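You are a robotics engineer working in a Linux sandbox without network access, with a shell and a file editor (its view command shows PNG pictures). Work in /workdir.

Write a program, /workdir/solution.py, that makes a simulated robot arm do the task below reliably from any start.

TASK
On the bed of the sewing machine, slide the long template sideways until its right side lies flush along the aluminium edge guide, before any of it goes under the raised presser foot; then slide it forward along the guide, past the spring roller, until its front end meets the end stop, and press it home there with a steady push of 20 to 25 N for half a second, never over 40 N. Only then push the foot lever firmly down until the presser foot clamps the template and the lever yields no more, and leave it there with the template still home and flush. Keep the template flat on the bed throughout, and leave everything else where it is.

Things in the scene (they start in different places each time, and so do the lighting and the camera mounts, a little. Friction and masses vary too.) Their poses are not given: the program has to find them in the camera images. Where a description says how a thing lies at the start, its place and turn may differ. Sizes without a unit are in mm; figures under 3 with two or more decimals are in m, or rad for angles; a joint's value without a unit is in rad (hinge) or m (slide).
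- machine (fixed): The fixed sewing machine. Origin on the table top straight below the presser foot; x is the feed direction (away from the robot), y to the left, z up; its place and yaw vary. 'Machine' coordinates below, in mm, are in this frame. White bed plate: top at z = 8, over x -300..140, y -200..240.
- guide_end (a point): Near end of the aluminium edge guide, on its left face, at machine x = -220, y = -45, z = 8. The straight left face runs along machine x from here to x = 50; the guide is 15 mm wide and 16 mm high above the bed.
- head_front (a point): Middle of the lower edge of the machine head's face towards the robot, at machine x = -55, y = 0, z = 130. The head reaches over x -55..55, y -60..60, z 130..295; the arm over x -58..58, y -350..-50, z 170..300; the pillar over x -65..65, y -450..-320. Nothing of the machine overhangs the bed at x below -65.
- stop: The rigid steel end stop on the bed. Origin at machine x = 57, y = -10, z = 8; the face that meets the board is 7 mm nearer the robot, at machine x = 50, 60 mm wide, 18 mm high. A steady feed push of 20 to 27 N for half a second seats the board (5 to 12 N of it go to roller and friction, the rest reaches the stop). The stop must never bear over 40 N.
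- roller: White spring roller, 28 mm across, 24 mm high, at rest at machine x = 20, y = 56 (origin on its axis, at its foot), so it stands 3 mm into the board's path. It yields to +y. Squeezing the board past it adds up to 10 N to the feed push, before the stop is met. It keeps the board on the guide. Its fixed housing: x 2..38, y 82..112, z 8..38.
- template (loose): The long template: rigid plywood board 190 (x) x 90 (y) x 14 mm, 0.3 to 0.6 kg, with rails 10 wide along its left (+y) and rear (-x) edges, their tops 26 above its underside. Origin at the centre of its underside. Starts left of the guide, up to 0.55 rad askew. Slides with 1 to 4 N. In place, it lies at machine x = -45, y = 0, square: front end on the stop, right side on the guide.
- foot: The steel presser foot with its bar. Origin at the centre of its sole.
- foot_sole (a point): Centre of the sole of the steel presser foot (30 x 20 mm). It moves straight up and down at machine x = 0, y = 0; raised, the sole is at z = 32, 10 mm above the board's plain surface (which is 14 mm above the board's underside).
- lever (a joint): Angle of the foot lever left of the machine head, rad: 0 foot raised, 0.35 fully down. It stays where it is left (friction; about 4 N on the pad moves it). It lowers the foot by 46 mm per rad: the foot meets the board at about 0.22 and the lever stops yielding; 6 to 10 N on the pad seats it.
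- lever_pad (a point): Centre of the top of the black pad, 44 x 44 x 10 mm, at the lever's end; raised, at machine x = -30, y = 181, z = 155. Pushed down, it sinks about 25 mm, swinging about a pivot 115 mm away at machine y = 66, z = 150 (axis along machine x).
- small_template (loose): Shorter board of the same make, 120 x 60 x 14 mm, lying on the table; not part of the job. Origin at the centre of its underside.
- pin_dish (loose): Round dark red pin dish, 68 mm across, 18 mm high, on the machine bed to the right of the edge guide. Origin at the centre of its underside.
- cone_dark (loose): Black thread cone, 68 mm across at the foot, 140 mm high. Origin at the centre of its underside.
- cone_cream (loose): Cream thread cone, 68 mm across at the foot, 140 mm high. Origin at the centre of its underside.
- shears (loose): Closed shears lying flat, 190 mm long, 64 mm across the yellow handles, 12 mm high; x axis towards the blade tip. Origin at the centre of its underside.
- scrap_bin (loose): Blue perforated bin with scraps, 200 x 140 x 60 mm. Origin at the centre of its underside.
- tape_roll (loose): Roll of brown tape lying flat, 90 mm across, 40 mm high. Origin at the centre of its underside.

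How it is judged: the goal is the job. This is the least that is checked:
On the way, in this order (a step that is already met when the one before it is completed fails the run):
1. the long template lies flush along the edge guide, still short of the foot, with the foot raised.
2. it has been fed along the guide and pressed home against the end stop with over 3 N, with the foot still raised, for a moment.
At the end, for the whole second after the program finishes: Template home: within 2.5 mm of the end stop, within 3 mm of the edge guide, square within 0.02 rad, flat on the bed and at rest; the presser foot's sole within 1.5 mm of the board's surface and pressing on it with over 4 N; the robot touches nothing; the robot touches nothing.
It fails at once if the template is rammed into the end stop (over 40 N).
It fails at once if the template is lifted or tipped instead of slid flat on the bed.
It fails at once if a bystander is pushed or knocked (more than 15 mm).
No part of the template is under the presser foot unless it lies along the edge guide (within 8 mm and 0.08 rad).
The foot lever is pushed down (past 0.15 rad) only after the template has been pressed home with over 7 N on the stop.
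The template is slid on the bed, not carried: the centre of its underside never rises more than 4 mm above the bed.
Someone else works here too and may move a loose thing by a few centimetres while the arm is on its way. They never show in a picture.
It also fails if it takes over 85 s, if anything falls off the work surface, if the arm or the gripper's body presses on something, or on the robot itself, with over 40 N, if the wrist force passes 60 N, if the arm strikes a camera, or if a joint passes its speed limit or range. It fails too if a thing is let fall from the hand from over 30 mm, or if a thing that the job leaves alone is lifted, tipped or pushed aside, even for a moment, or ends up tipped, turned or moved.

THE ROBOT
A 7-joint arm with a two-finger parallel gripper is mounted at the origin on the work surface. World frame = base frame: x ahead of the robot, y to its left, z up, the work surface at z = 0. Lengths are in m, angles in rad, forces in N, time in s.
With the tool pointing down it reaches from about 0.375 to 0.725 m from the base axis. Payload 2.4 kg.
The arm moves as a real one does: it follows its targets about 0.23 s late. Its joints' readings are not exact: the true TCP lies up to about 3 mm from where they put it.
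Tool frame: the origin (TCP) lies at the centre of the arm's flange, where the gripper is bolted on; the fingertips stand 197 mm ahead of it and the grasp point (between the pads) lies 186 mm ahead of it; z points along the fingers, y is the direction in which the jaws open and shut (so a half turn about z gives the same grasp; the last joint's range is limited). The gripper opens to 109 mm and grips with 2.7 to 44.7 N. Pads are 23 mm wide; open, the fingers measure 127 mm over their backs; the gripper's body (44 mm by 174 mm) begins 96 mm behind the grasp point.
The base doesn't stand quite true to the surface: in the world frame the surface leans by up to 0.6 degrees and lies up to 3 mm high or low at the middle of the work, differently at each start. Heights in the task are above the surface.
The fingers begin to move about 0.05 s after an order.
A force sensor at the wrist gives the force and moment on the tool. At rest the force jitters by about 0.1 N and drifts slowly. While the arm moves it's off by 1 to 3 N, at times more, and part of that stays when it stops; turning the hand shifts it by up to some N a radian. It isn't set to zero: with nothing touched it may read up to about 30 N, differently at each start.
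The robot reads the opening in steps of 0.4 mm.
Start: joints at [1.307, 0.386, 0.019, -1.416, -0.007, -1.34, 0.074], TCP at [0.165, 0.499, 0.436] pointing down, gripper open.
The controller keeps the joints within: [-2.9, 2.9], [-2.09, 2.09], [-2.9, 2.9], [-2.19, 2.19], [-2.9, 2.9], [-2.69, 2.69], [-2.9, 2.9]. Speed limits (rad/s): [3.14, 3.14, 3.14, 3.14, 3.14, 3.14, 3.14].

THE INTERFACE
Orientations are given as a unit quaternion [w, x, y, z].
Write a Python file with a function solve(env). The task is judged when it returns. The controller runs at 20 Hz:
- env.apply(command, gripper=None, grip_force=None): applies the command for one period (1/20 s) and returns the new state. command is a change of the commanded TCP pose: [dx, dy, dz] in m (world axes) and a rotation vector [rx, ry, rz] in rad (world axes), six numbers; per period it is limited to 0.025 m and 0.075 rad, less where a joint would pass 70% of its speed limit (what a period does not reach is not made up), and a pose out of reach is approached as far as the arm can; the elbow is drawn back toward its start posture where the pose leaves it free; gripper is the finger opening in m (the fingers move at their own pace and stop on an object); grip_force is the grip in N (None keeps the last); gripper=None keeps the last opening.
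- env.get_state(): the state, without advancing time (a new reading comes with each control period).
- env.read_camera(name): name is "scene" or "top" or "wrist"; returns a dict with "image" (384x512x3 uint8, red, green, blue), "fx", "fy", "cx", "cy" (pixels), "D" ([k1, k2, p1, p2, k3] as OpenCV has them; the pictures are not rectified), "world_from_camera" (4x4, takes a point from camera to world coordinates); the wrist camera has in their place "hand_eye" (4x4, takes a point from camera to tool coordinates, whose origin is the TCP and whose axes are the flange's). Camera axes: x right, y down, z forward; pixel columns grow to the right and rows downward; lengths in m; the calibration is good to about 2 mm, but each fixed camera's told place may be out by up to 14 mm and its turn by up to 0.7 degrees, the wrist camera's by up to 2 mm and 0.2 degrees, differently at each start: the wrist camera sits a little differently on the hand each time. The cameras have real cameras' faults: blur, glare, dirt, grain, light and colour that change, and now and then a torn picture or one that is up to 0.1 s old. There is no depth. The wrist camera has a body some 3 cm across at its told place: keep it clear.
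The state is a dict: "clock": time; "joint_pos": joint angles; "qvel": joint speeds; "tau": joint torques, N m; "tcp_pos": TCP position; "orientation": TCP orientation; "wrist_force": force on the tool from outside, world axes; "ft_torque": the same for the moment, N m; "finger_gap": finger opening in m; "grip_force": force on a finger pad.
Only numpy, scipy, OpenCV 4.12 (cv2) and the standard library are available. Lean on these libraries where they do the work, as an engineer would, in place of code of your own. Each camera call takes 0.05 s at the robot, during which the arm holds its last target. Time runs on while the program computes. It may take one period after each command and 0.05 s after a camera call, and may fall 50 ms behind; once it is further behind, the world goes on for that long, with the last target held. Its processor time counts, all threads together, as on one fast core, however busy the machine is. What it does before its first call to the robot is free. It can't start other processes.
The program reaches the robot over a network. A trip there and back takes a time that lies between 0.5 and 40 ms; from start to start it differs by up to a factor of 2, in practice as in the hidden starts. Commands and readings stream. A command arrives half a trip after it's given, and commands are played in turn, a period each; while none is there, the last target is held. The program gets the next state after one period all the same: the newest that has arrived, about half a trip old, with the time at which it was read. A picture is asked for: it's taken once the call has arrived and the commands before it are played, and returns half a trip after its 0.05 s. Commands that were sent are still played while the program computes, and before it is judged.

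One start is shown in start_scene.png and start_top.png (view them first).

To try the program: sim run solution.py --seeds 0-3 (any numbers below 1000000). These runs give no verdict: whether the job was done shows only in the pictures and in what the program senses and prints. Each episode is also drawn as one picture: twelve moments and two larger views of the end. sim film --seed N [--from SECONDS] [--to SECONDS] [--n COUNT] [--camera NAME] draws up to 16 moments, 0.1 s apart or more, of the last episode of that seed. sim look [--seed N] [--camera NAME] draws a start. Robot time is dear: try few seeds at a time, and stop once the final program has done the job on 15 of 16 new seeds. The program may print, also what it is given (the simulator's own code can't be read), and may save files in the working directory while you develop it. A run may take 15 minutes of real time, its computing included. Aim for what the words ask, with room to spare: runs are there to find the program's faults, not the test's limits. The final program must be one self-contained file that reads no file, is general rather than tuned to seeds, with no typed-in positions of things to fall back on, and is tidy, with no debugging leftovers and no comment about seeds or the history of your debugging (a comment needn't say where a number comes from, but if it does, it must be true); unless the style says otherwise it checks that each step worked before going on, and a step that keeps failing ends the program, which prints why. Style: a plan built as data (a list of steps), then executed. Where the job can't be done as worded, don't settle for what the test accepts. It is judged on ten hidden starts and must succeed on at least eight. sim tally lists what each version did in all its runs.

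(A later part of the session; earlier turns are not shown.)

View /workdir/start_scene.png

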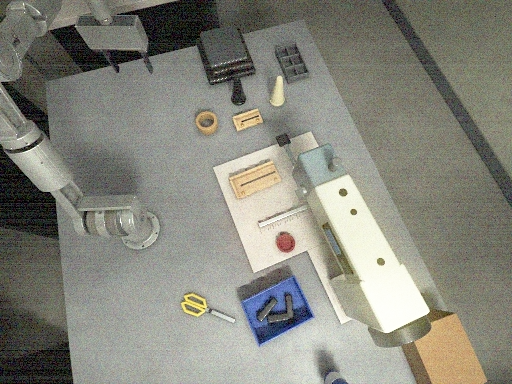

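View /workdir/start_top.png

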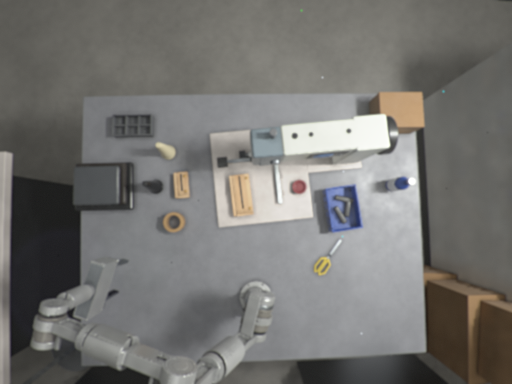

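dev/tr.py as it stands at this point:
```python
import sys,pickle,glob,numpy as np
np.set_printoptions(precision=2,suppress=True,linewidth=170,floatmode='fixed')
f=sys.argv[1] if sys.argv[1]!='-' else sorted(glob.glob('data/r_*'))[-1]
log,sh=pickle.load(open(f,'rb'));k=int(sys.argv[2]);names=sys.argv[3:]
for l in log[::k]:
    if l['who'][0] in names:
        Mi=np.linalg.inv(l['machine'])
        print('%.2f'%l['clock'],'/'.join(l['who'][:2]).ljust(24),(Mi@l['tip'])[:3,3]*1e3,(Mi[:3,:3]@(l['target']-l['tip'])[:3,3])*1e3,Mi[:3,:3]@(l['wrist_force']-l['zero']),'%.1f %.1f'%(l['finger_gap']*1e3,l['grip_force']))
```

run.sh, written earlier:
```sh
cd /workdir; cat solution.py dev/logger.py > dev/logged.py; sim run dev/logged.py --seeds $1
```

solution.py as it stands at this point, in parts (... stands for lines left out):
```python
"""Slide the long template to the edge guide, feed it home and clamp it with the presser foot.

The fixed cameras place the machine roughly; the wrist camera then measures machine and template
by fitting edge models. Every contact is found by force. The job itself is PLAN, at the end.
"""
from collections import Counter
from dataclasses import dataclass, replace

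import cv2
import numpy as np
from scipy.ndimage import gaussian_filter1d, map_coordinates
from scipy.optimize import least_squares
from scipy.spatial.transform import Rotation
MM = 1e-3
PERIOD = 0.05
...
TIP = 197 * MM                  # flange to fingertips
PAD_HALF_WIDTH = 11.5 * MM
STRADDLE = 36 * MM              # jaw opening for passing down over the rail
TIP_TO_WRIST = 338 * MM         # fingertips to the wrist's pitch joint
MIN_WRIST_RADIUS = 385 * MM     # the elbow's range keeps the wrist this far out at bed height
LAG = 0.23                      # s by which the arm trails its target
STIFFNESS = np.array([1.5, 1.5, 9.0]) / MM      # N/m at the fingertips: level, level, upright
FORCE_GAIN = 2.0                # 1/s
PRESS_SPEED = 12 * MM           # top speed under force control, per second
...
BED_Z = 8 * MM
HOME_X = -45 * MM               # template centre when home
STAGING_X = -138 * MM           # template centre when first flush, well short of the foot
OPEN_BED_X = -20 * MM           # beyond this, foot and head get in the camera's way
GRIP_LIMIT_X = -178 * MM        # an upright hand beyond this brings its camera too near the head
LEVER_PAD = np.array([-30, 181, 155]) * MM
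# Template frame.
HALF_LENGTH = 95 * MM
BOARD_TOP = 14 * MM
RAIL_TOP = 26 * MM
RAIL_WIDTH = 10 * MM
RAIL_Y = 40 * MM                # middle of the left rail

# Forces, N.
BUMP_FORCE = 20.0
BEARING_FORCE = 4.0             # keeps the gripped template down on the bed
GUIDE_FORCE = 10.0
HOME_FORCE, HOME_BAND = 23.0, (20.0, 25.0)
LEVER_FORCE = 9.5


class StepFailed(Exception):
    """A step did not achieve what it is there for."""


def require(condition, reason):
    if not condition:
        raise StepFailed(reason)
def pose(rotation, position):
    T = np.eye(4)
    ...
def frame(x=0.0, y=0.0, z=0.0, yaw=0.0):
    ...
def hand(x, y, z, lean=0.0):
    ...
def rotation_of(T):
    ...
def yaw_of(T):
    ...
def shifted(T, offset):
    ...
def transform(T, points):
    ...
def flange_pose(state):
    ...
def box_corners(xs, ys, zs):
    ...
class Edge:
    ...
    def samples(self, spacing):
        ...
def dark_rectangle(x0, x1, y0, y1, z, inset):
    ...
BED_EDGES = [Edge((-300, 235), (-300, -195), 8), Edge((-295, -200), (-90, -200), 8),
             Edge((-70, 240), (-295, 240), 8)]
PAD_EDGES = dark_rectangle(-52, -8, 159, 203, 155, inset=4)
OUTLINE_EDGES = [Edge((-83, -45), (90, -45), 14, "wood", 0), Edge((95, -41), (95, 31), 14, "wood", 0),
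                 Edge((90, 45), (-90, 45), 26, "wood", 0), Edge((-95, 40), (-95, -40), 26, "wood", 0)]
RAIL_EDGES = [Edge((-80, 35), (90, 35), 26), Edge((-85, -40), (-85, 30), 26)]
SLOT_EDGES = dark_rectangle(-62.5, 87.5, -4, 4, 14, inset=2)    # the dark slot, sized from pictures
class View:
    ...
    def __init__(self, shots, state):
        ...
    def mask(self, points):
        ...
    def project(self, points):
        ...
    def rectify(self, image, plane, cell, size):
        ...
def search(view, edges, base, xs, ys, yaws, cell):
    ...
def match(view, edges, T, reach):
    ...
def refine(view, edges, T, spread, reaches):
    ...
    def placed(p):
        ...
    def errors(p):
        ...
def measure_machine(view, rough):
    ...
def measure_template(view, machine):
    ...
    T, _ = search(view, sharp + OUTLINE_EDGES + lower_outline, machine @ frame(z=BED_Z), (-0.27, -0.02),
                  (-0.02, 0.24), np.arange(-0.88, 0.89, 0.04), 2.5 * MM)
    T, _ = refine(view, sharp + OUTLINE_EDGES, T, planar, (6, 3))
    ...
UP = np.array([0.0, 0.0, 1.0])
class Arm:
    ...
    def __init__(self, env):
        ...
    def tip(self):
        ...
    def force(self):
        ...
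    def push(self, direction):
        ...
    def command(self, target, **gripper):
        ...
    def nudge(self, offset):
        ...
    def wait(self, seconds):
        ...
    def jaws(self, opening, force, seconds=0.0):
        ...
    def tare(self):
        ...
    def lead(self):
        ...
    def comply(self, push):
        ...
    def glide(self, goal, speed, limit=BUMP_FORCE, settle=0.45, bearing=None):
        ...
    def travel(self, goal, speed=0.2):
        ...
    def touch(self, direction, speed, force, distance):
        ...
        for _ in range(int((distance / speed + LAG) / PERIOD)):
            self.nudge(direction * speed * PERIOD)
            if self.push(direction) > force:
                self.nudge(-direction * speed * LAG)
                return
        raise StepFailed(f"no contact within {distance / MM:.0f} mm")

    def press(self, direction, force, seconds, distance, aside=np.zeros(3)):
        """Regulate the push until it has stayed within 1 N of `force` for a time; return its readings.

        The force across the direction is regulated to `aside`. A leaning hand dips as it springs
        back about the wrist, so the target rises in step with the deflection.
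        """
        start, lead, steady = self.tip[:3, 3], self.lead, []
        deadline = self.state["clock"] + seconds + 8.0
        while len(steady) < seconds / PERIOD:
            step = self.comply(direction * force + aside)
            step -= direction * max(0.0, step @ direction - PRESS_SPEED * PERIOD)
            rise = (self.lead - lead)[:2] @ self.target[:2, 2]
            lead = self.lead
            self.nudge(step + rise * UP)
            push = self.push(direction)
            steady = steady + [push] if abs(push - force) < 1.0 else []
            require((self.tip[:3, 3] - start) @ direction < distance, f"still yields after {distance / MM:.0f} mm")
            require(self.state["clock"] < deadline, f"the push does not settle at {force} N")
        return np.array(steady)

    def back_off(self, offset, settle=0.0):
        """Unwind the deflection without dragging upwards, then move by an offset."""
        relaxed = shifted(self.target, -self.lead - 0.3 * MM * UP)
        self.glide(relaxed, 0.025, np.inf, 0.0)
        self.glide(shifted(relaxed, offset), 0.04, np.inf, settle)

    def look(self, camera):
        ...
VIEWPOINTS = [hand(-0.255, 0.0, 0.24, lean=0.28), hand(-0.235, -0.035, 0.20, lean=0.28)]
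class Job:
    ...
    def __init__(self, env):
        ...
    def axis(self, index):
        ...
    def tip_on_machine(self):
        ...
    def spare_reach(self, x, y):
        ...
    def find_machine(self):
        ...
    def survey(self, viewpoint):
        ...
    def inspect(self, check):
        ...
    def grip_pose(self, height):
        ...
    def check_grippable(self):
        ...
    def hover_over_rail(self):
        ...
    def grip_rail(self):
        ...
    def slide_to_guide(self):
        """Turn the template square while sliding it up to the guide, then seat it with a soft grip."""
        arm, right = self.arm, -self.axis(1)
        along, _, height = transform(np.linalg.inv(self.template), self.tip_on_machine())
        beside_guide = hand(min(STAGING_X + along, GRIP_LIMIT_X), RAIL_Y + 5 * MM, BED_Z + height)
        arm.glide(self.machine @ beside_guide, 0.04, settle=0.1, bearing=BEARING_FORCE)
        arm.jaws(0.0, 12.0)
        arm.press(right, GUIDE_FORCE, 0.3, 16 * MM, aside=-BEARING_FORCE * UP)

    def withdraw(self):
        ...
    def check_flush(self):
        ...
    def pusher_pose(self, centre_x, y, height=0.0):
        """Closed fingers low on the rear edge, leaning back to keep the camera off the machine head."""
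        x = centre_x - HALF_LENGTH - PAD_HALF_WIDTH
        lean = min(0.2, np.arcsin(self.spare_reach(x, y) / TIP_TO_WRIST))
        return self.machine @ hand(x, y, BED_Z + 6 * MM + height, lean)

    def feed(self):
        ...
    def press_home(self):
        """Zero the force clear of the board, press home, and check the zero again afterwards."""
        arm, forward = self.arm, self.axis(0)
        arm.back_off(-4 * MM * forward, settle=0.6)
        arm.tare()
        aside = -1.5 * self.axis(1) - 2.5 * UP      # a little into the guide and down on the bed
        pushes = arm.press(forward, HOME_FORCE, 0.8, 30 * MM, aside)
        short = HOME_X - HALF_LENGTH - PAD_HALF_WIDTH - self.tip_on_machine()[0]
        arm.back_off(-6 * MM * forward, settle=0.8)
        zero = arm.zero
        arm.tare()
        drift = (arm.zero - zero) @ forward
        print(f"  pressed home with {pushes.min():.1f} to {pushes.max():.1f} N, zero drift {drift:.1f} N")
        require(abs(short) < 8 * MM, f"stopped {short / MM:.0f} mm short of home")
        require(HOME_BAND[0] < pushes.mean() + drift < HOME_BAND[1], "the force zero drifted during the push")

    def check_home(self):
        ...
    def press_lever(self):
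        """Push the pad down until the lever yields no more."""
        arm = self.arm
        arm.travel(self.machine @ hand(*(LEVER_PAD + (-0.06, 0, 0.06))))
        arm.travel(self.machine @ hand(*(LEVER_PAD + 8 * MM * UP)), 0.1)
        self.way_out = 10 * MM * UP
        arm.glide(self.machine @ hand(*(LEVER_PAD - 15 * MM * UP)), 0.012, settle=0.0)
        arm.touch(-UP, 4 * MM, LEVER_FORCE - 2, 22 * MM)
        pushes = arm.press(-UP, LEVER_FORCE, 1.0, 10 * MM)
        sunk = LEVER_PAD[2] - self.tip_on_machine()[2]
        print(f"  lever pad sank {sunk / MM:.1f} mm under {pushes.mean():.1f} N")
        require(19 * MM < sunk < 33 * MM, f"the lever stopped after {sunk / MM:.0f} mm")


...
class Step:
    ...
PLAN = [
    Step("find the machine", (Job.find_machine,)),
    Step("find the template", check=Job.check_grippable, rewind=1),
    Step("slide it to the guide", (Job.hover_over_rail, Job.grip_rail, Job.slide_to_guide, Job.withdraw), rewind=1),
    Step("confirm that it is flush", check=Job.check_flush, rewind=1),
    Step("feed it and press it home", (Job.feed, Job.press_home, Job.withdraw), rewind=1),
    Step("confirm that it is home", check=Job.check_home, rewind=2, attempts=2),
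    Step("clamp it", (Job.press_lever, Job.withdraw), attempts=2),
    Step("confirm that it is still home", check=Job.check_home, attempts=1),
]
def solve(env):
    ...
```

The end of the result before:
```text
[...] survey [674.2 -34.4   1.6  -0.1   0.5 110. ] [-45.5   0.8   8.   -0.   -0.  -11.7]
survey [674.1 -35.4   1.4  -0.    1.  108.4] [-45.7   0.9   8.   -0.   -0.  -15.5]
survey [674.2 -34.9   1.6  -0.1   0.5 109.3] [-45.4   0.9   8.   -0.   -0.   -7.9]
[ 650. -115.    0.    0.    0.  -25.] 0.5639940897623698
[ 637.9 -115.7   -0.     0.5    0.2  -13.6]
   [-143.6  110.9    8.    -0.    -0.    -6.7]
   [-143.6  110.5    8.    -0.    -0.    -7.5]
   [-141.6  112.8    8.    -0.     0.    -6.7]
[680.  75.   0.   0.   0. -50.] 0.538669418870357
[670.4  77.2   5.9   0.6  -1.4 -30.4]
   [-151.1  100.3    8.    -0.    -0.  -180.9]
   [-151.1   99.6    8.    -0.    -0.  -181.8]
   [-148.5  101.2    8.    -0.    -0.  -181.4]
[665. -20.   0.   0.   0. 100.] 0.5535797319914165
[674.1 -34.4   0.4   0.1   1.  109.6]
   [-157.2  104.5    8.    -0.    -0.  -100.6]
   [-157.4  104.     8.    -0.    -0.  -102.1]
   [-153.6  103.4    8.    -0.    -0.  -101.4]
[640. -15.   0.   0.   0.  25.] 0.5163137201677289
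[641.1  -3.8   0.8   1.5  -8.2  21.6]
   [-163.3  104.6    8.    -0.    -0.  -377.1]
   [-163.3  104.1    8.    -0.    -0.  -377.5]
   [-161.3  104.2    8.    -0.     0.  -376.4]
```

```bash
cd /workdir; bash dev/run.sh 2;  python3 dev/tr.py - 3 slide_to_guide withdraw feed press_home press_lever | grep -v travel| cut -c1-110
```

```text
seed 2: ran (58.73 s, 0.88 s of it while the program computed)
  peaks (forces smoothed over 0.04 s; joint_speed as a share of its limit): {'wrist_N': 26.34, 'joint_speed': 0.26}
  printed:
     0.0 s  find the machine
     0.5 s  find the template
      template at x -143.0 mm, y 110.7 mm, yaw -0.003 rad
     4.8 s  slide it to the guide
    17.5 s  confirm that it is flush
      template at x -137.7 mm, y -0.7 mm, yaw 0.000 rad
    19.4 s  feed it and press it home
      pressed home with 22.1 to 22.6 N, zero drift 0.2 N
    35.5 s  confirm that it is home
      template at x -45.4 mm, y -0.9 mm, yaw -0.002 rad
    37.5 s  clamp it
      lever pad sank 23.0 mm under 8.9 N
    54.8 s  confirm that it is still home
      template at x -45.5 mm, y -0.9 mm, yaw -0.002 rad
    Done after 57.3 s.
    /workdir/data/r_1799224664628.pkl
seed 2 drawn, picture: /workdir/pics/film_8_2.png
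1 run
11.72 slide_to_guide/glide     [-184.25  150.65   25.34] [ 0.57  0.35 -0.34] [ 0.29 -0.51  0.41] 9.7 30.0
11.88 slide_to_guide/glide     [-184.26  150.65   25.34] [ 0.62 -0.63 -0.46] [ 0.29 -0.32  0.70] 9.7 30.0
12.03 slide_to_guide/glide     [-184.26  150.64   25.34] [ 0.74 -3.41 -0.56] [ 0.16 -0.14  1.32] 9.7 30.0
12.18 slide_to_guide/glide     [-184.41  149.34   25.32] [ 1.09 -6.47 -0.61] [-0.00  2.35  2.26] 9.7 30.0
12.32 slide_to_guide/glide     [-183.88  144.88   25.29] [ 0.81 -7.72 -0.62] [0.02 2.18 3.30] 9.7 30.0
12.47 slide_to_guide/glide     [-183.38  139.18   25.24] [ 0.61 -8.85 -0.58] [-0.15  1.92  3.94] 9.7 30.0
12.62 slide_to_guide/glide     [-183.01  132.51   25.19] [ 0.56 -9.88 -0.51] [-0.25  1.85  4.63] 9.7 30.0
12.78 slide_to_guide/glide     [-182.72  125.01   25.14] [  0.64 -10.74  -0.42] [0.46 3.13 4.47] 9.7 30.0
12.93 slide_to_guide/glide     [-182.42  116.82   25.09] [  0.73 -11.34  -0.31] [-0.40  2.54  4.36] 9.7 30.0
13.07 slide_to_guide/glide     [-182.25  108.19   25.03] [  0.95 -11.69  -0.20] [0.32 2.29 4.67] 9.7 30.0
13.22 slide_to_guide/glide     [-182.38   99.30   24.96] [  1.46 -11.74  -0.08] [0.27 2.45 4.20] 9.7 30.0
13.38 slide_to_guide/glide     [-182.76   90.14   24.94] [  2.22 -11.25  -0.01] [ 0.71  1.27 -0.77] 9.7 30.0
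13.53 slide_to_guide/glide     [-182.57   80.98   25.27] [  2.39 -10.26  -0.46] [ 0.23  0.76 -3.01] 9.7 30.0
13.68 slide_to_guide/glide     [-181.46   73.05   25.37] [ 1.61 -9.77 -0.77] [ 0.41  0.28 -3.23] 9.7 30.0
13.82 slide_to_guide/glide     [-180.74   65.69   25.11] [ 1.17 -8.88 -0.73] [ 0.11 -0.21 -3.05] 9.7 30.0
13.97 slide_to_guide/glide     [-180.25   59.08   24.87] [ 0.90 -7.56 -0.70] [ 0.03  0.77 -2.39] 9.7 30.0
14.12 slide_to_guide/glide     [-179.97   53.62   24.71] [ 0.79 -5.97 -0.75] [ 0.33  0.88 -1.62] 9.7 30.0
14.28 slide_to_guide/glide     [-179.95   49.58   24.67] [ 0.88 -4.14 -0.88] [-0.08  1.33 -0.16] 9.7 30.0
14.43 slide_to_guide/glide     [-179.97   47.07   24.64] [ 0.91 -2.07 -0.98] [0.02 1.83 2.65] 9.7 30.0
14.57 slide_to_guide/press     [-179.82   46.03   24.57] [ 0.73 -1.58 -0.95] [-1.06  2.73  5.47] 9.7 12.0
14.72 slide_to_guide/press     [-179.62   45.34   24.56] [ 0.32 -2.35 -0.89] [-0.79  3.06  6.67] 9.7 12.0
14.88 slide_to_guide/press     [-179.39   44.13   24.56] [-0.07 -2.51 -0.81] [-0.41  2.85  5.55] 9.7 12.0
15.03 slide_to_guide/press     [-179.32   42.70   24.56] [-0.26 -2.52 -0.75] [-0.32  2.62  5.03] 9.7 12.0
15.18 slide_to_guide/press     [-179.36   40.98   24.54] [-0.26 -2.26 -0.70] [-0.21  2.94  4.65] 10.1 12.0
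15.32 slide_to_guide/press     [-179.52   39.25   24.53] [-0.10 -1.97 -0.65] [0.24 2.97 5.83] 10.1 12.0
15.47 slide_to_guide/press     [-179.59   38.46   24.51] [ 0.00 -2.59 -0.58] [-0.25  4.36  8.01] 10.1 12.0
15.62 slide_to_guide/press     [-179.48   38.37   24.51] [-0.10 -3.64 -0.46] [-0.16  6.22  8.35] 9.7 12.0
15.78 slide_to_guide/press     [-179.48   38.35   24.51] [-0.14 -4.35 -0.31] [-0.24  7.76  8.68] 9.7 12.0
15.93 slide_to_guide/press     [-179.31   38.27   24.51] [-0.34 -4.75 -0.16] [-0.06  8.41  8.68] 9.7 12.0
16.07 slide_to_guide/press     [-179.31   38.25   24.51] [-0.37 -5.04 -0.00] [-0.17  9.25  8.97] 9.7 12.0
16.23 slide_to_guide/press     [-179.33   38.26   24.50] [-0.39 -5.21  0.16] [-0.24  9.42  9.31] 9.7 12.0
16.38 withdraw/back_off        [-179.32   38.25   24.51] [-0.44 -5.33  0.33] [0.12 9.49 8.88] 9.7 12.0
16.52 withdraw/back_off        [-179.33   38.26   24.50] [-0.14 -1.88 -0.07] [0.04 9.19 9.36] 9.7 12.0
16.68 withdraw/back_off        [-179.29   38.29   24.52] [-0.02 -0.03 -0.31] [-0.61  6.22  6.99] 9.7 12.0
16.82 withdraw/back_off        [-179.23   38.31   24.54] [-0.09 -0.05 -0.33] [-1.39  3.77  4.63] 9.7 12.0
16.98 withdraw/jaws            [-178.67   36.54   24.42] [-0.64  1.71 -0.21] [ 0.29 -0.33  0.10] 14.7 0.0
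17.12 withdraw/jaws            [-178.95   35.21   24.28] [-0.37  3.05 -0.07] [-0.06  0.15 -0.16] 33.0 0.0
17.27 withdraw/glide           [-179.78   36.47   24.20] [0.46 1.79 7.82] [0.41 0.08 0.25] 35.7 0.0
17.43 withdraw/glide           [-183.25   38.71   30.61] [ 3.94 -0.45 27.77] [-0.08  0.37 -0.88] 36.1 0.0
21.57 feed/glide               [-257.98    8.36   49.19] [0.17 0.26 0.19] [-0.10 -0.16 -0.09] 0.4 0.0
21.73 feed/glide               [-257.93    8.31   48.95] [ 0.10  0.26 -2.48] [ 0.04 -0.16  0.23] 0.4 0.0
21.88 feed/glide               [-257.97    8.30   46.45] [ 0.05  0.15 -7.17] [ 0.56 -1.12  0.68] 0.4 0.0
22.02 feed/glide               [-258.07    8.28   40.63] [  0.06   0.00 -10.50] [ 0.18 -0.99  0.78] 0.4 0.0
22.18 feed/glide               [-258.20    8.10   32.56] [  0.09   0.03 -11.17] [ 0.22 -0.39  0.83] 0.4 0.0
22.32 feed/glide               [-258.32    7.94   24.22] [ 0.14  0.08 -8.87] [ 0.18 -0.57  0.64] 0.4 0.0
22.48 feed/glide               [-258.44    7.76   17.92] [ 0.25  0.24 -3.92] [-0.13 -0.39  0.03] 0.4 0.0
22.62 feed/glide               [-258.41    7.66   15.06] [ 0.85  0.33 -1.06] [ 0.04 -0.68  0.15] 0.4 0.0
22.77 feed/glide               [-257.63    7.63   14.18] [ 3.15  0.31 -0.18] [-0.22 -0.64  0.38] 0.4 0.0
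22.93 feed/glide               [-255.11    7.60   13.92] [5.78 0.24 0.08] [-0.18 -0.47 -0.06] 0.4 0.0
23.07 feed/glide               [-250.75    7.55   13.81] [8.05 0.18 0.19] [-0.39 -0.29 -0.27] 0.4 0.0
23.23 feed/glide               [-244.80    7.46   13.74] [9.67 0.13 0.26] [ 0.41 -0.50  0.16] 0.4 0.0
23.38 feed/glide               [-238.90    7.42   13.53] [11.71  0.03  0.47] [-1.95  1.00  1.36] 0.4 0.9
23.52 feed/glide               [-230.72    7.39   13.41] [11.29 -0.07  0.59] [-1.85  0.17 -0.55] 0.4 0.6
23.68 feed/glide               [-222.84    7.28   13.42] [10.41 -0.09  0.58] [-0.90  0.40 -0.75] 0.4 0.5
23.82 feed/glide               [-215.55    7.11   13.54] [ 8.82 -0.02  0.46] [-1.06 -0.32 -0.62] 0.4 0.6
23.98 feed/glide               [-209.38    6.96   13.65] [6.48 0.06 0.35] [-1.62 -0.26 -1.25] 0.4 0.6
24.12 feed/glide               [-204.99    6.83   13.72] [3.49 0.17 0.28] [-0.68  0.39 -0.86] 0.4 0.6
24.27 feed/glide               [-202.86    6.79   13.70] [2.34 0.19 0.30] [-1.17  0.09 -0.75] 0.4 0.6
24.43 feed/glide               [-202.43    6.78   13.43] [4.59 0.13 0.57] [-2.84 -0.01  2.24] 0.4 1.1
24.57 feed/glide               [-199.59    6.63   13.44] [5.76 0.19 0.56] [-2.17  1.28  1.37] 0.4 1.1
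24.73 feed/glide               [-195.41    6.63   13.49] [6.53 0.07 0.51] [-2.01  0.68 -0.37] 0.4 0.9
24.88 feed/glide               [-190.49    6.63   13.55] [ 7.13 -0.06  0.45] [-1.32  0.85 -0.31] 0.4 0.7
25.02 feed/glide               [-187.92    6.63   13.26] [10.28 -0.20  0.74] [-8.32  2.18  7.42] 0.4 4.0
25.18 feed/glide               [-182.41    6.57   13.28] [10.29 -0.27  0.72] [-5.86  2.42  4.04] 0.4 3.0
25.32 feed/glide               [-176.23    6.54   13.31] [ 9.06 -0.36  0.69] [-5.54  2.17  2.64] 0.4 2.5
25.48 feed/glide               [-171.21    6.53   13.30] [ 8.05 -0.44  0.70] [-5.98  2.38  3.87] 0.4 2.5
25.62 feed/glide               [-167.01    6.52   13.31] [ 6.54 -0.49  0.69] [-5.54  2.96  3.93] 0.4 2.6
25.77 feed/glide               [-164.01    6.50   13.31] [ 4.51 -0.50  0.69] [-5.52  2.75  4.00] 0.4 2.6
25.93 feed/glide               [-162.45    6.50   13.32] [ 2.95 -0.50  0.68] [-5.03  2.85  4.04] 0.4 2.6
26.07 press_home/back_off      [-161.90    6.50   13.32] [ 2.40 -0.50  0.68] [-5.32  2.64  3.98] 0.4 2.6
26.23 press_home/back_off      [-161.80    6.51   13.31] [ 0.66 -0.19  0.05] [-5.30  2.60  4.13] 0.4 2.6
26.38 press_home/back_off      [-161.45    6.49   13.32] [-0.99  0.00 -0.31] [-4.91  2.90  3.39] 0.4 2.5
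26.52 press_home/back_off      [-161.48    6.10   12.89] [-4.13  0.39  0.12] [-2.87  1.16  2.29] 0.4 1.4
26.68 press_home/back_off      [-162.63    6.02   12.34] [-3.39  0.48  0.67] [ 0.10 -0.32 -0.08] 0.4 0.0
26.82 press_home/back_off      [-164.72    6.36   12.43] [-1.30  0.14  0.59] [-0.17 -0.46  0.40] 0.4 0.0
26.98 press_home/back_off      [-165.56    6.31   12.67] [-0.47  0.19  0.35] [-0.37 -0.55 -0.07] 0.4 0.0
27.12 press_home/back_off      [-165.87    6.24   12.78] [-0.15  0.26  0.24] [-0.12 -0.37 -0.15] 0.4 0.0
27.27 press_home/tare          [-166.00    6.25   12.80] [-0.03  0.25  0.21] [-0.06 -0.48 -0.03] 0.4 0.0
27.43 press_home/press         [-166.02    6.28   12.81] [-0.00  0.22  0.21] [-0.10  0.11 -0.08] 0.4 0.0
27.57 press_home/press         [-166.15    6.13   12.80] [1.92 0.08 0.37] [ 0.07 -0.27 -0.05] 0.4 0.0
27.73 press_home/press         [-165.94    6.11   13.09] [ 3.52 -0.24  0.42] [-0.01  0.45  0.27] 0.4 0.0
27.88 press_home/press         [-163.28    5.76   14.22] [ 2.66 -0.16 -0.69] [-0.28 -0.13  0.09] 0.4 0.0
28.02 press_home/press         [-161.59    5.47   13.87] [ 2.77 -0.15 -0.55] [-0.78  0.35  0.92] 0.4 0.4
28.18 press_home/press         [-161.43    5.34   13.06] [ 4.41 -0.24  0.35] [-4.17  0.90  4.11] 0.4 2.1
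28.32 press_home/press         [-160.03    5.25   12.87] [ 4.80 -0.26  0.91] [-5.43  1.74  5.39] 0.4 2.6
28.48 press_home/press         [-158.66    5.21   12.89] [ 5.24 -0.16  1.00] [-5.05  2.96  4.97] 0.4 2.7
28.62 press_home/press         [-157.28    5.17   12.90] [5.66 0.16 1.16] [-5.52  3.75  4.69] 0.4 2.8
28.77 press_home/press         [-155.53    5.16   12.94] [5.71 0.56 1.28] [-5.19  3.32  3.37] 0.4 2.5
28.93 press_home/press         [-153.46    5.20   13.00] [5.43 0.85 1.22] [-4.50  2.48  1.71] 0.4 2.2
29.07 press_home/press         [-150.44    5.25   13.16] [4.21 0.99 0.95] [-2.81  0.63 -1.77] 0.4 1.5
29.23 press_home/press         [-150.01    5.26   13.00] [5.59 0.85 0.85] [-7.76  0.68  3.86] 0.4 3.8
29.38 press_home/press         [-149.93    5.26   12.90] [7.31 0.75 1.31] [-11.42   2.09   9.02] 0.4 5.6
29.52 press_home/press         [-149.86    5.27   12.90] [9.04 0.83 1.87] [-14.41   2.51  11.63] 0.4 7.1
29.68 press_home/press         [-149.83    5.26   12.93] [10.71  1.04  2.48] [-16.55   3.07  12.59] 0.4 8.1
29.82 press_home/press         [-149.80    5.27   13.00] [11.98  1.34  3.03] [-17.79   3.42  11.79] 0.4 8.8
29.98 press_home/press         [-149.79    5.29   13.06] [12.99  1.70  3.50] [-18.87   3.32  11.05] 0.4 9.2
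30.12 press_home/press         [-149.78    5.30   13.12] [13.82  2.04  3.89] [-19.10   3.33   9.44] 0.4 9.4
30.27 press_home/press         [-149.77    5.32   13.17] [14.60  2.40  4.23] [-19.50   3.31   8.48] 0.4 9.6
30.43 press_home/press         [-149.77    5.33   13.21] [15.32  2.79  4.54] [-19.74   3.74   7.77] 0.4 9.8
30.57 press_home/press         [-149.77    5.34   13.23] [15.95  3.22  4.82] [-20.20   3.55   7.19] 0.4 10.0
30.73 press_home/press         [-149.77    5.36   13.25] [16.48  3.63  5.06] [-20.75   3.82   6.98] 0.4 10.3
30.88 press_home/press         [-149.76    5.37   13.29] [16.92  4.10  5.26] [-20.84   3.63   5.84] 0.4 10.3
31.02 press_home/press         [-149.75    5.38   13.33] [17.33  4.50  5.42] [-20.89   3.15   4.68] 0.4 10.3
31.18 press_home/press         [-149.75    5.41   13.35] [17.76  4.83  5.55] [-21.20   2.87   4.20] 0.4 10.4
31.32 press_home/press         [-149.74    5.42   13.37] [18.14  5.07  5.67] [-21.12   2.33   3.85] 0.4 10.6
31.48 press_home/press         [-149.74    5.44   13.38] [18.51  5.23  5.78] [-21.69   2.29   3.69] 0.4 10.8
31.62 press_home/press         [-149.73    5.46   13.39] [18.78  5.38  5.87] [-21.88   1.99   3.58] 0.4 10.9
31.77 press_home/press         [-149.73    5.47   13.40] [18.99  5.47  5.94] [-22.09   1.90   3.39] 0.4 11.0
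31.93 press_home/press         [-149.73    5.47   13.41] [19.15  5.56  6.01] [-22.26   2.15   3.50] 0.4 11.1
32.08 press_home/press         [-149.73    5.48   13.41] [19.28  5.64  6.06] [-22.42   1.98   3.23] 0.4 11.2
32.23 press_home/press         [-149.73    5.47   13.42] [19.39  5.73  6.10] [-22.55   1.87   3.15] 0.4 11.2
32.38 press_home/press         [-149.73    5.48   13.43] [19.48  5.82  6.12] [-22.58   2.10   2.81] 0.4 11.2
32.52 press_home/back_off      [-149.73    5.47   13.43] [19.35  5.84  6.08] [-22.57   2.10   2.93] 0.4 11.2
32.67 press_home/back_off      [-149.73    5.47   13.43] [16.81  5.08  5.24] [-22.52   2.09   2.65] 0.4 11.2
32.83 press_home/back_off      [-149.73    5.43   13.33] [12.34  3.77  3.87] [-23.67   3.43   8.33] 0.4 11.7
32.98 press_home/back_off      [-149.77    5.34   13.13] [7.25 2.30 2.38] [-21.39   4.46  12.52] 0.4 10.4
33.12 press_home/back_off      [-149.84    5.30   13.01] [2.85 1.00 1.02] [-16.49   2.94  11.36] 0.4 8.0
33.27 press_home/back_off      [-149.91    5.26   12.85] [0.37 0.27 0.34] [-12.74   2.13  12.09] 0.4 6.3
33.42 press_home/back_off      [-150.00    5.10   12.55] [-1.84  0.37  0.58] [-8.50  2.39  7.92] 0.4 4.2
33.58 press_home/back_off      [-150.15    4.99   12.49] [-5.57  0.48  0.64] [-3.54  2.07  2.83] 0.4 1.6
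33.73 press_home/back_off      [-151.67    4.47   12.82] [-4.06  1.01  0.30] [-0.26 -0.20 -0.15] 0.4 0.0
33.88 press_home/back_off      [-154.15    4.69   12.85] [-1.57  0.78  0.27] [-0.32  0.22  0.01] 0.4 0.0
34.02 press_home/back_off      [-155.15    4.84   12.94] [-0.58  0.63  0.18] [ 0.22 -0.00 -0.14] 0.4 0.0
34.17 press_home/back_off      [-155.51    4.96   12.97] [-0.22  0.52  0.15] [ 0.34  0.13 -0.20] 0.4 0.0
34.33 press_home/back_off      [-155.65    5.01   12.96] [-0.08  0.46  0.16] [ 0.22  0.24 -0.12] 0.4 0.0
34.48 press_home/tare          [-155.70    5.06   12.94] [-0.03  0.42  0.18] [ 0.28  0.04 -0.10] 0.4 0.0
34.62 withdraw/back_off        [-155.78    5.12   12.91] [0.05 0.36 0.21] [-0.01  0.15 -0.10] 0.4 0.0
34.77 withdraw/back_off        [-155.81    5.16   12.91] [ 0.08  0.06 -0.11] [ 0.00  0.06 -0.14] 0.4 0.0
34.92 withdraw/back_off        [-155.80    5.20   12.91] [-0.45 -0.11 -0.28] [-0.11 -0.09 -0.20] 0.4 0.0
35.08 withdraw/back_off        [-156.90    5.36   12.38] [-3.31 -0.27  0.25] [-0.01 -0.17 -0.40] 0.4 0.0
35.23 withdraw/glide           [-159.34    5.35   12.44] [-1.39 -0.26  8.00] [ 0.08  0.28 -0.21] 0.4 0.0
35.38 withdraw/glide           [-162.53    4.73   19.53] [ 1.79  0.36 27.28] [-1.25  1.15 -0.34] 0.4 0.0
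40.97 press_lever/glide        [-29.92 180.11 162.96] [0.00 0.07 0.04] [ 0.13 -0.05 -0.29] 0.4 0.0
41.12 press_lever/glide        [-29.99 180.43 162.85] [ 0.07 -0.25 -0.26] [ 0.09 -0.19 -0.19] 0.4 0.0
41.27 press_lever/glide        [-29.88 180.82 162.58] [-0.04 -0.59 -1.12] [ 0.21 -0.38  0.16] 0.4 0.0
41.42 press_lever/glide        [-29.31 181.14 162.11] [-0.62 -0.85 -2.37] [-0.16 -0.37 -0.16] 0.4 0.0
41.57 press_lever/glide        [-29.02 181.30 160.85] [-0.91 -0.93 -3.28] [ 0.21 -0.76 -0.04] 0.4 0.0
41.72 press_lever/glide        [-29.59 181.29 158.39] [-0.36 -0.83 -3.31] [-0.14 -0.11  0.13] 0.4 0.0
41.87 press_lever/glide        [-29.78 181.32 156.32] [-0.17 -0.77 -3.91] [-0.44 -0.26  2.21] 0.4 1.2
42.02 press_lever/glide        [-29.76 181.40 153.79] [-0.20 -0.75 -4.10] [-0.25  0.10  3.09] 0.4 1.4
42.17 press_lever/glide        [-29.74 181.45 150.79] [-0.23 -0.70 -3.72] [0.37 0.04 2.86] 0.4 1.4
42.32 press_lever/glide        [-29.77 181.42 148.01] [-0.22 -0.59 -3.35] [ 0.53 -0.50  3.07] 0.4 1.4
42.47 press_lever/glide        [-29.76 181.32 145.52] [-0.23 -0.42 -2.89] [ 0.92 -0.61  2.81] 0.4 1.4
42.62 press_lever/glide        [-29.76 181.21 143.36] [-0.23 -0.25 -2.27] [ 1.13 -0.79  2.65] 0.4 1.4
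42.77 press_lever/glide        [-29.77 181.07 141.66] [-0.23 -0.08 -1.48] [ 1.45 -0.38  2.71] 0.4 1.3
42.92 press_lever/touch        [-29.77 180.99 140.56] [-0.23  0.01 -0.76] [ 1.68 -0.55  2.74] 0.4 1.3
43.07 press_lever/touch        [-29.77 180.91 139.92] [-0.23  0.09 -0.72] [ 1.61 -0.64  2.79] 0.4 1.3
43.22 press_lever/touch        [-29.78 180.86 139.31] [-0.22  0.14 -0.71] [ 2.31 -0.32  2.59] 0.4 1.3
43.37 press_lever/touch        [-29.79 180.81 138.73] [-0.21  0.19 -0.73] [ 2.37 -0.56  2.47] 0.4 1.3
43.52 press_lever/touch        [-29.81 180.74 138.16] [-0.19  0.26 -0.76] [ 2.27 -0.40  3.03] 0.4 1.3
43.67 press_lever/touch        [-29.82 180.69 137.58] [-0.18  0.31 -0.78] [ 2.80 -1.05  2.82] 0.4 1.3
43.82 press_lever/touch        [-30.25 180.90 136.85] [ 0.25  0.10 -0.65] [ 2.22 -0.95  3.17] 0.4 1.3
43.97 press_lever/touch        [-30.41 181.00 136.19] [ 0.41 -0.00 -0.59] [ 2.05 -1.83  2.84] 0.4 1.3
44.12 press_lever/touch        [-30.53 181.13 135.54] [ 0.53 -0.13 -0.54] [ 1.44 -2.13  2.81] 0.4 1.3
44.27 press_lever/touch        [-30.63 181.31 134.89] [ 0.63 -0.31 -0.49] [ 0.73 -1.86  2.90] 0.4 1.2
44.42 press_lever/touch        [-30.66 181.52 134.30] [ 0.66 -0.52 -0.50] [ 0.33 -1.88  2.83] 0.4 1.2
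44.57 press_lever/touch        [-30.69 181.64 133.75] [ 0.69 -0.64 -0.55] [ 0.43 -1.97  2.90] 0.4 1.2
44.72 press_lever/touch        [-30.71 181.71 133.19] [ 0.71 -0.71 -0.59] [ 0.72 -1.89  2.91] 0.4 1.2
44.87 press_lever/touch        [-30.72 181.73 132.61] [ 0.72 -0.73 -0.61] [ 0.35 -1.63  3.14] 0.4 1.2
45.02 press_lever/touch        [-30.66 181.71 132.35] [ 0.66 -0.71 -0.95] [-0.79 -1.89  5.04] 0.4 2.3
45.17 press_lever/touch        [-30.64 181.68 132.24] [ 0.64 -0.68 -1.44] [-1.00 -1.78  7.25] 0.4 3.3
45.32 press_lever/press        [-30.62 181.66 132.13] [ 0.62 -0.66 -0.81] [-1.54 -1.43  8.92] 0.4 4.2
45.47 press_lever/press        [-30.62 181.66 132.14] [ 0.31 -0.96 -0.84] [-1.60 -1.47  8.75] 0.4 4.1
45.62 press_lever/press        [-30.64 181.64 132.10] [ 0.02 -1.23 -0.83] [-1.19 -1.56  9.61] 0.4 4.5
45.77 press_lever/press        [-30.65 181.63 132.01] [-0.22 -1.52 -0.74] [-1.16 -1.16 10.99] 0.4 5.3
45.92 press_lever/press        [-30.66 181.61 131.93] [-0.44 -1.74 -0.60] [-1.20 -0.89 12.46] 0.4 6.1
46.07 press_lever/press        [-30.66 181.60 131.86] [-0.68 -1.92 -0.43] [-1.26 -0.82 14.02] 0.4 6.7
46.22 press_lever/press        [-30.68 181.58 131.85] [-0.91 -2.05 -0.27] [-0.79 -0.62 13.92] 0.4 6.7
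46.37 press_lever/press        [-30.70 181.59 131.88] [-1.04 -2.18 -0.15] [-0.24 -0.60 13.16] 0.4 6.4
46.52 press_lever/press        [-30.72 181.58 131.88] [-1.08 -2.28 -0.03] [-0.07 -0.41 12.68] 0.4 6.2
46.67 press_lever/press        [-30.74 181.58 131.89] [-1.05 -2.37  0.06] [ 0.19 -0.38 12.36] 0.4 6.0
46.82 press_lever/press        [-30.73 181.59 131.91] [-1.01 -2.46  0.14] [ 0.31 -0.27 12.06] 0.4 5.9
46.97 press_lever/press        [-30.73 181.58 131.91] [-0.95 -2.52  0.23] [ 0.26 -0.35 12.06] 0.4 5.9
47.12 press_lever/press        [-30.73 181.58 131.90] [-0.89 -2.59  0.31] [ 0.29 -0.24 12.04] 0.4 5.9
47.27 press_lever/press        [-30.73 181.58 131.92] [-0.84 -2.63  0.39] [ 0.27 -0.48 11.94] 0.4 5.8
47.42 press_lever/press        [-30.73 181.59 131.91] [-0.79 -2.72  0.47] [ 0.44 -0.24 11.88] 0.4 5.8
47.57 press_lever/press        [-30.74 181.58 131.90] [-0.70 -2.78  0.56] [ 0.35 -0.26 12.05] 0.4 5.8
47.72 press_lever/press        [-30.74 181.58 131.90] [-0.66 -2.86  0.64] [ 0.31 -0.36 12.01] 0.4 5.8
47.87 press_lever/press        [-30.74 181.58 131.91] [-0.61 -2.92  0.72] [ 0.18 -0.28 11.89] 0.4 5.8
48.02 press_lever/press        [-30.73 181.58 131.92] [-0.58 -2.99  0.79] [ 0.31 -0.41 11.99] 0.4 5.8
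48.17 press_lever/press        [-30.75 181.58 131.90] [-0.50 -3.05  0.89] [ 0.29 -0.15 11.93] 0.4 5.8
48.32 press_lever/press        [-30.74 181.58 131.91] [-0.44 -3.11  0.96] [ 0.30 -0.26 11.78] 0.4 5.8
48.47 press_lever/press        [-30.74 181.58 131.91] [-0.36 -3.16  1.04] [ 0.33 -0.23 11.76] 0.4 5.8
48.62 press_lever/press        [-30.74 181.59 131.94] [-0.26 -3.23  1.08] [ 0.27 -0.36 11.01] 0.4 5.3
48.77 press_lever/press        [-30.74 181.59 131.95] [-0.20 -3.32  1.12] [ 0.32 -0.52 10.36] 0.4 5.0
48.92 press_lever/press        [-30.74 181.59 131.97] [-0.10 -3.41  1.13] [ 0.35 -0.41  9.87] 0.4 4.7
49.07 press_lever/press        [-30.73 181.59 131.99] [-0.04 -3.51  1.13] [ 0.32 -0.54  9.19] 0.4 4.5
49.22 press_lever/press        [-30.73 181.59 132.00] [ 0.03 -3.61  1.11] [ 0.24 -0.44  9.06] 0.4 4.3
49.37 press_lever/press        [-30.73 181.59 132.01] [ 0.11 -3.69  1.08] [ 0.50 -0.48  8.41] 0.4 4.2
49.52 press_lever/press        [-30.73 181.58 132.01] [ 0.17 -3.77  1.05] [ 0.53 -0.56  8.39] 0.4 4.0
49.67 press_lever/press        [-30.73 181.59 132.02] [ 0.28 -3.88  1.00] [ 0.44 -0.30  7.87] 0.4 3.9
49.82 press_lever/press        [-30.73 181.60 132.03] [ 0.36 -3.98  0.93] [ 0.33 -0.54  7.50] 0.4 3.7
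49.97 press_lever/press        [-30.72 181.60 132.04] [ 0.43 -4.07  0.86] [ 0.34 -0.53  7.28] 0.4 3.6
50.12 press_lever/press        [-30.73 181.58 132.05] [ 0.49 -4.16  0.78] [ 0.30 -0.55  7.02] 0.4 3.4
50.27 press_lever/press        [-30.72 181.60 132.05] [ 0.56 -4.28  0.69] [ 0.18 -0.51  6.82] 0.4 3.4
50.42 press_lever/press        [-30.72 181.59 132.06] [ 0.62 -4.37  0.60] [ 0.16 -0.50  6.76] 0.4 3.3
50.57 press_lever/press        [-30.72 181.59 132.06] [ 0.68 -4.46  0.50] [ 0.36 -0.36  6.66] 0.4 3.3
50.72 press_lever/press        [-30.72 181.60 132.07] [ 0.72 -4.57  0.40] [ 0.45 -0.56  6.72] 0.4 3.3
50.87 press_lever/press        [-30.72 181.59 132.07] [ 0.80 -4.66  0.31] [ 0.29 -0.45  6.80] 0.4 3.3
51.02 press_lever/press        [-30.72 181.59 132.08] [ 0.85 -4.75  0.21] [ 0.23 -0.46  6.71] 0.4 3.3
51.17 press_lever/press        [-30.72 181.60 132.07] [ 0.90 -4.84  0.13] [ 0.26 -0.34  7.16] 0.4 3.5
51.32 press_lever/press        [-30.72 181.59 132.06] [ 0.97 -4.91  0.05] [ 0.38 -0.28  7.43] 0.4 3.6
51.47 press_lever/press        [-30.72 181.59 132.06] [ 1.02 -4.96 -0.02] [ 0.34 -0.16  7.54] 0.4 3.7
51.62 press_lever/press        [-30.71 181.59 132.05] [ 1.06 -5.01 -0.08] [ 0.32 -0.28  8.03] 0.4 3.8
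51.77 press_lever/press        [-30.72 181.58 132.05] [ 1.13 -5.05 -0.13] [ 0.34 -0.34  8.06] 0.4 3.9
51.92 press_lever/press        [-30.72 181.59 132.04] [ 1.19 -5.12 -0.17] [ 0.14 -0.08  8.16] 0.4 4.0
52.07 press_lever/press        [-30.72 181.58 132.03] [ 1.23 -5.16 -0.20] [ 0.43 -0.18  8.21] 0.4 4.0
52.22 press_lever/press        [-30.72 181.58 132.04] [ 1.30 -5.20 -0.25] [ 0.16 -0.10  8.45] 0.4 4.1
52.37 press_lever/press        [-30.72 181.58 132.03] [ 1.36 -5.23 -0.27] [ 0.10 -0.23  8.43] 0.4 4.1
52.52 press_lever/press        [-30.72 181.58 132.03] [ 1.39 -5.28 -0.31] [ 0.34 -0.21  8.51] 0.4 4.1
52.67 press_lever/press        [-30.74 181.59 132.01] [ 1.47 -5.34 -0.32] [ 0.24 -0.13  8.31] 0.4 4.1
52.82 press_lever/press        [-30.74 181.59 132.02] [ 1.52 -5.39 -0.36] [ 0.21 -0.47  8.54] 0.4 4.2
52.97 press_lever/press        [-30.73 181.58 132.01] [ 1.55 -5.46 -0.39] [ 0.03 -0.45  8.72] 0.4 4.2
53.12 press_lever/press        [-30.73 181.58 132.00] [ 1.58 -5.52 -0.41] [ 0.10 -0.32  8.84] 0.4 4.3
53.27 press_lever/press        [-30.73 181.58 132.00] [ 1.60 -5.59 -0.43] [-0.06 -0.25  8.99] 0.4 4.4
53.42 press_lever/press        [-30.73 181.58 132.00] [ 1.58 -5.65 -0.45] [-0.02 -0.39  8.96] 0.4 4.4
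53.57 press_lever/press        [-30.73 181.59 132.00] [ 1.58 -5.72 -0.46] [-0.32 -0.23  8.83] 0.4 4.4
53.72 press_lever/press        [-30.73 181.58 131.99] [ 1.54 -5.76 -0.48] [-0.19 -0.28  8.98] 0.4 4.4
53.87 press_lever/press        [-30.72 181.59 132.01] [ 1.49 -5.83 -0.51] [-0.09 -0.45  8.93] 0.4 4.4
54.02 withdraw/back_off        [-30.73 181.58 131.99] [ 1.32 -5.26 -0.48] [-0.22 -0.30  9.03] 0.4 4.4
54.17 withdraw/back_off        [-30.71 181.60 132.00] [ 0.13 -0.63 -0.33] [-0.51 -0.53  8.83] 0.4 4.3
54.32 withdraw/back_off        [-30.68 181.60 132.00] [-0.05 -0.02  3.21] [-0.18 -0.94  8.70] 0.4 4.3
54.47 withdraw/glide           [-30.75 181.69 132.26] [ 0.02 -0.12  9.43] [ 1.02 -1.83  3.21] 0.4 1.4
54.62 withdraw/glide           [-34.53 186.21 135.78] [ 3.80 -4.63 21.74] [ 0.01 -0.31 -0.41] 0.4 0.0
54.77 withdraw/glide           [-31.81 186.42 152.16] [ 1.07 -4.84 31.72] [-0.20 -0.10 -0.73] 0.4 0.0
```

View /workdir/pics/film_8_2.png

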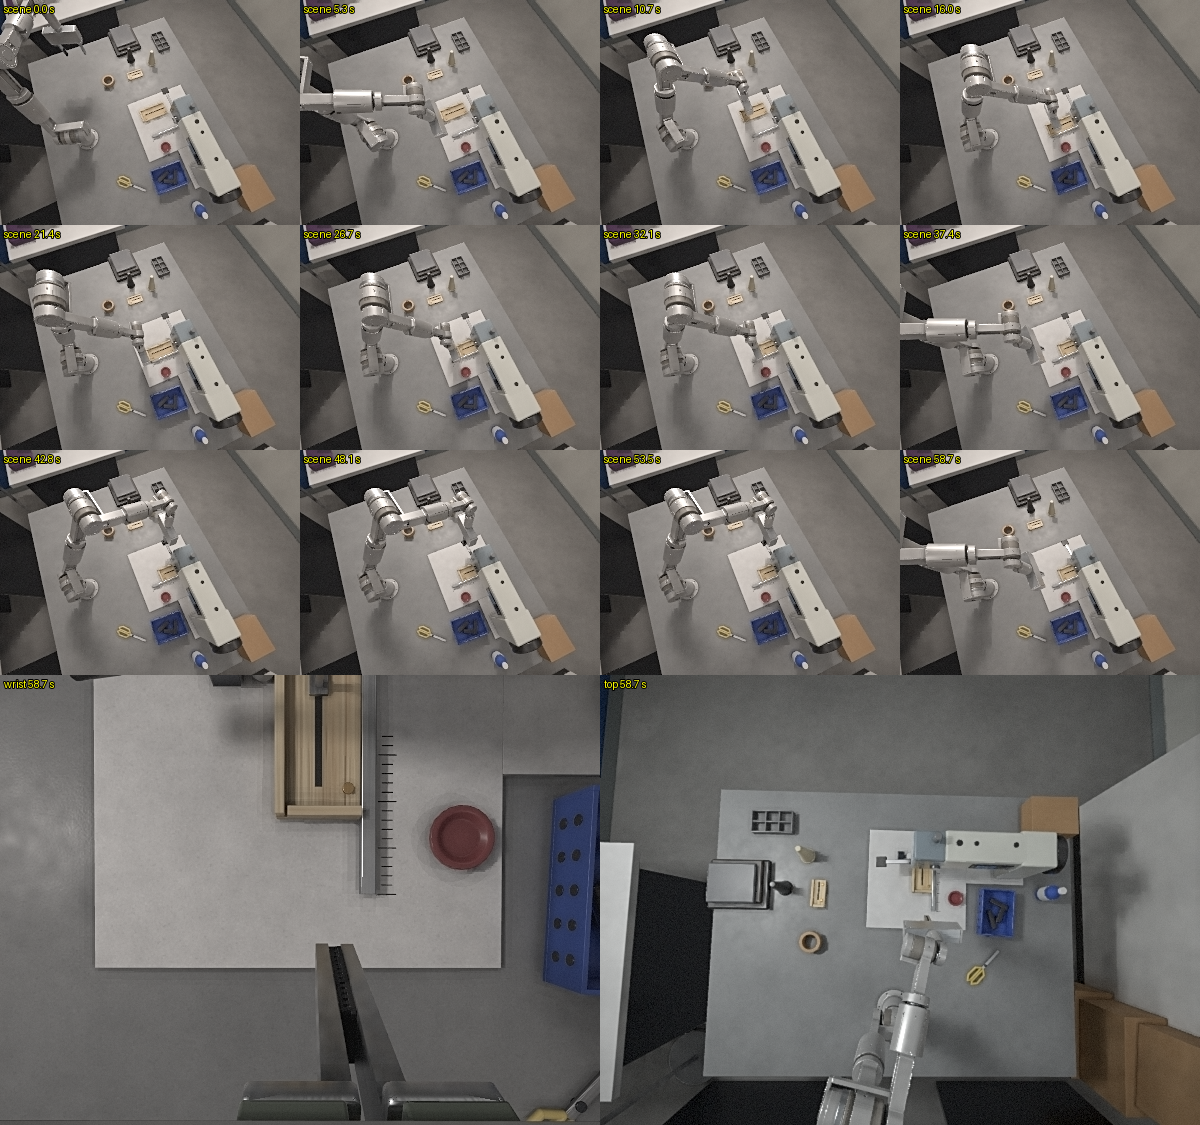

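```bash
cd /workdir; python3 - <<'E'
s=open('solution.py').read()
def rep(a,b):
    global s
    assert s.count(a)==1,a
    s=s.replace(a,b)
def between(a,b,new):
    global s
    i=s.index(a);j=s.index(b,i) if b else len(s)
    s=s[:i]+new+s[j:]
between("# Forces, N.","class StepFailed",'''# Forces, N. A push is given as (least, aim, most).
BUMP_FORCE = 20.0
BEARING_FORCE = 4.0             # keeps the gripped template down on the bed
GUIDE_PUSH = (8.5, 10.0, 15.0)
HOME_PUSH = (21.5, 23.0, 24.0)
HOME_BAND = (20.0, 25.0)        # what the job asks for
LEVER_PUSH = (8.0, 10.0, 18.0)


''')
between("    def press(","    def back_off(",'''    def press(self, direction, band, seconds, distance, aside=np.zeros(3)):
        """Regulate a push until it has stayed in its band, and nothing has yielded, for a time.

        The force across the direction is regulated to `aside`. A leaning hand dips as it springs
        back about the wrist, so the target rises in step with the deflection.
        Returns the readings of that time.
        """
        least, aim, most = band
        start, lead = self.tip[:3, 3], self.lead
        window = deque(maxlen=round(seconds / PERIOD) + 1)
        for _ in range(round((seconds + 8.0) / PERIOD)):
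            step = self.comply(direction * aim + aside)
            step -= direction * max(0.0, step @ direction - PRESS_SPEED * PERIOD)
            rise, lead = (self.lead - lead)[:2] @ self.target[:2, 2], self.lead
            self.nudge(step + rise * UP)
            window.append((self.push(direction), (self.tip[:3, 3] - start) @ direction))
            pushes, travel = np.transpose(window)
            require(travel[-1] < distance, f"still yields after {distance / MM:.0f} mm")
            if len(window) == window.maxlen and least < pushes.min() and pushes.max() < most \\
                    and np.ptp(travel) < 0.4 * MM:
                return pushes
        raise StepFailed(f"the push does not settle at {aim} N")

''')
rep("import Counter","import Counter, deque")
rep("arm.press(right, GUIDE_FORCE,","arm.press(right, GUIDE_PUSH,")
rep("arm.press(forward, HOME_FORCE,","arm.press(forward, HOME_PUSH,")
rep("LEVER_FORCE - 2, 22","LEVER_PUSH[0], 22")
rep("arm.press(-UP, LEVER_FORCE, 1.0,","arm.press(-UP, LEVER_PUSH, 0.6,")
rep("BED_Z + 6 * MM + height","BED_Z + 8 * MM + height")
open('solution.py','w').write(s)
E
cat > dev/lever_exp.py <<'E'

def lever_probe(job):
    arm=job.arm
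    for wait in (0.0,8.0):
        arm.back_off(2*MM*UP,0.5); arm.wait(wait)
        for _ in range(200):
            arm.nudge(-UP*1.0*MM*PERIOD)
            if arm.push(-UP)>10: break
Job.lever_probe=lever_probe
PLAN[6]=Step("clamp it",(Job.press_lever,Job.lever_probe,Job.withdraw))
E
cat solution.py dev/lever_exp.py dev/logger.py > dev/logged.py; sim run dev/logged.py --seeds 3; python3 - <<'E'
import pickle,glob,numpy as np
log,sh=pickle.load(open(sorted(glob.glob('/workdir/data/r_*'))[-1],'rb'))
for l in log:
    if l['who'][0] in('press_lever','lever_probe') or l['who'][0]=='nudge':
        z=(np.linalg.inv(l['machine'])@l['tip'])[2,3]*1e3;f=(l['wrist_force']-l['zero'])[2]
        if z<134.5 and f>0.5: print('%.2f %s %.3f %.2f'%(l['clock'],l['who'][:2],z,f))
E
```

```text
seed 3: ran (69.28 s, 0.82 s of it while the program computed)
  peaks (forces smoothed over 0.04 s; joint_speed as a share of its limit): {'wrist_N': 27.55, 'joint_speed': 0.29}
  printed:
     0.0 s  find the machine
     0.6 s  find the template
      template at x -163.1 mm, y 104.7 mm, yaw -0.375 rad
     4.5 s  slide it to the guide
    18.2 s  confirm that it is flush
      template at x -138.7 mm, y -0.8 mm, yaw 0.001 rad
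    20.1 s  feed it and press it home
      pressed home with 21.6 to 22.7 N, zero drift 0.2 N
    35.4 s  confirm that it is home
      template at x -45.7 mm, y -0.9 mm, yaw -0.003 rad
    37.3 s  clamp it
      lever pad sank 24.3 mm under 12.0 N
    65.3 s  confirm that it is still home
      template at x -45.7 mm, y -0.8 mm, yaw -0.002 rad
    Done after 67.8 s.
    /workdir/data/r_1799224786683.pkl
seed 3 drawn, picture: /workdir/pics/film_9_3.png
1 run
44.29 ['press_lever', 'touch'] 134.378 2.77
44.34 ['press_lever', 'touch'] 134.175 2.86
44.39 ['press_lever', 'touch'] 133.954 2.86
44.44 ['press_lever', 'touch'] 133.742 2.81
44.49 ['press_lever', 'touch'] 133.526 2.78
44.54 ['press_lever', 'touch'] 133.306 2.69
44.59 ['press_lever', 'touch'] 133.099 2.91
44.64 ['press_lever', 'touch'] 132.897 2.63
44.69 ['press_lever', 'touch'] 132.690 2.54
44.74 ['press_lever', 'touch'] 132.479 2.82
44.79 ['press_lever', 'touch'] 132.285 2.79
44.84 ['press_lever', 'touch'] 132.080 2.70
44.89 ['press_lever', 'touch'] 131.886 2.72
44.94 ['press_lever', 'touch'] 131.691 2.69
44.99 ['press_lever', 'touch'] 131.491 2.82
45.04 ['press_lever', 'touch'] 131.348 3.70
45.09 ['press_lever', 'touch'] 131.307 4.14
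45.14 ['press_lever', 'touch'] 131.270 4.67
45.19 ['press_lever', 'touch'] 131.223 5.50
45.24 ['press_lever', 'touch'] 131.186 6.33
45.29 ['press_lever', 'touch'] 131.136 6.91
45.34 ['press_lever', 'touch'] 131.114 7.49
45.39 ['press_lever', 'touch'] 131.078 8.05
45.44 ['press_lever', 'touch'] 131.048 8.39
45.49 ['press_lever', 'press'] 131.006 9.17
45.54 ['press_lever', 'press'] 131.003 9.44
45.59 ['press_lever', 'press'] 131.005 9.38
45.64 ['press_lever', 'press'] 130.983 9.51
45.69 ['press_lever', 'press'] 130.944 10.45
45.74 ['press_lever', 'press'] 130.892 11.27
45.79 ['press_lever', 'press'] 130.832 12.22
45.84 ['press_lever', 'press'] 130.769 13.43
45.89 ['press_lever', 'press'] 130.692 14.85
45.94 ['press_lever', 'press'] 130.690 14.59
45.99 ['press_lever', 'press'] 130.711 14.27
46.04 ['press_lever', 'press'] 130.712 14.20
46.09 ['press_lever', 'press'] 130.718 13.52
```

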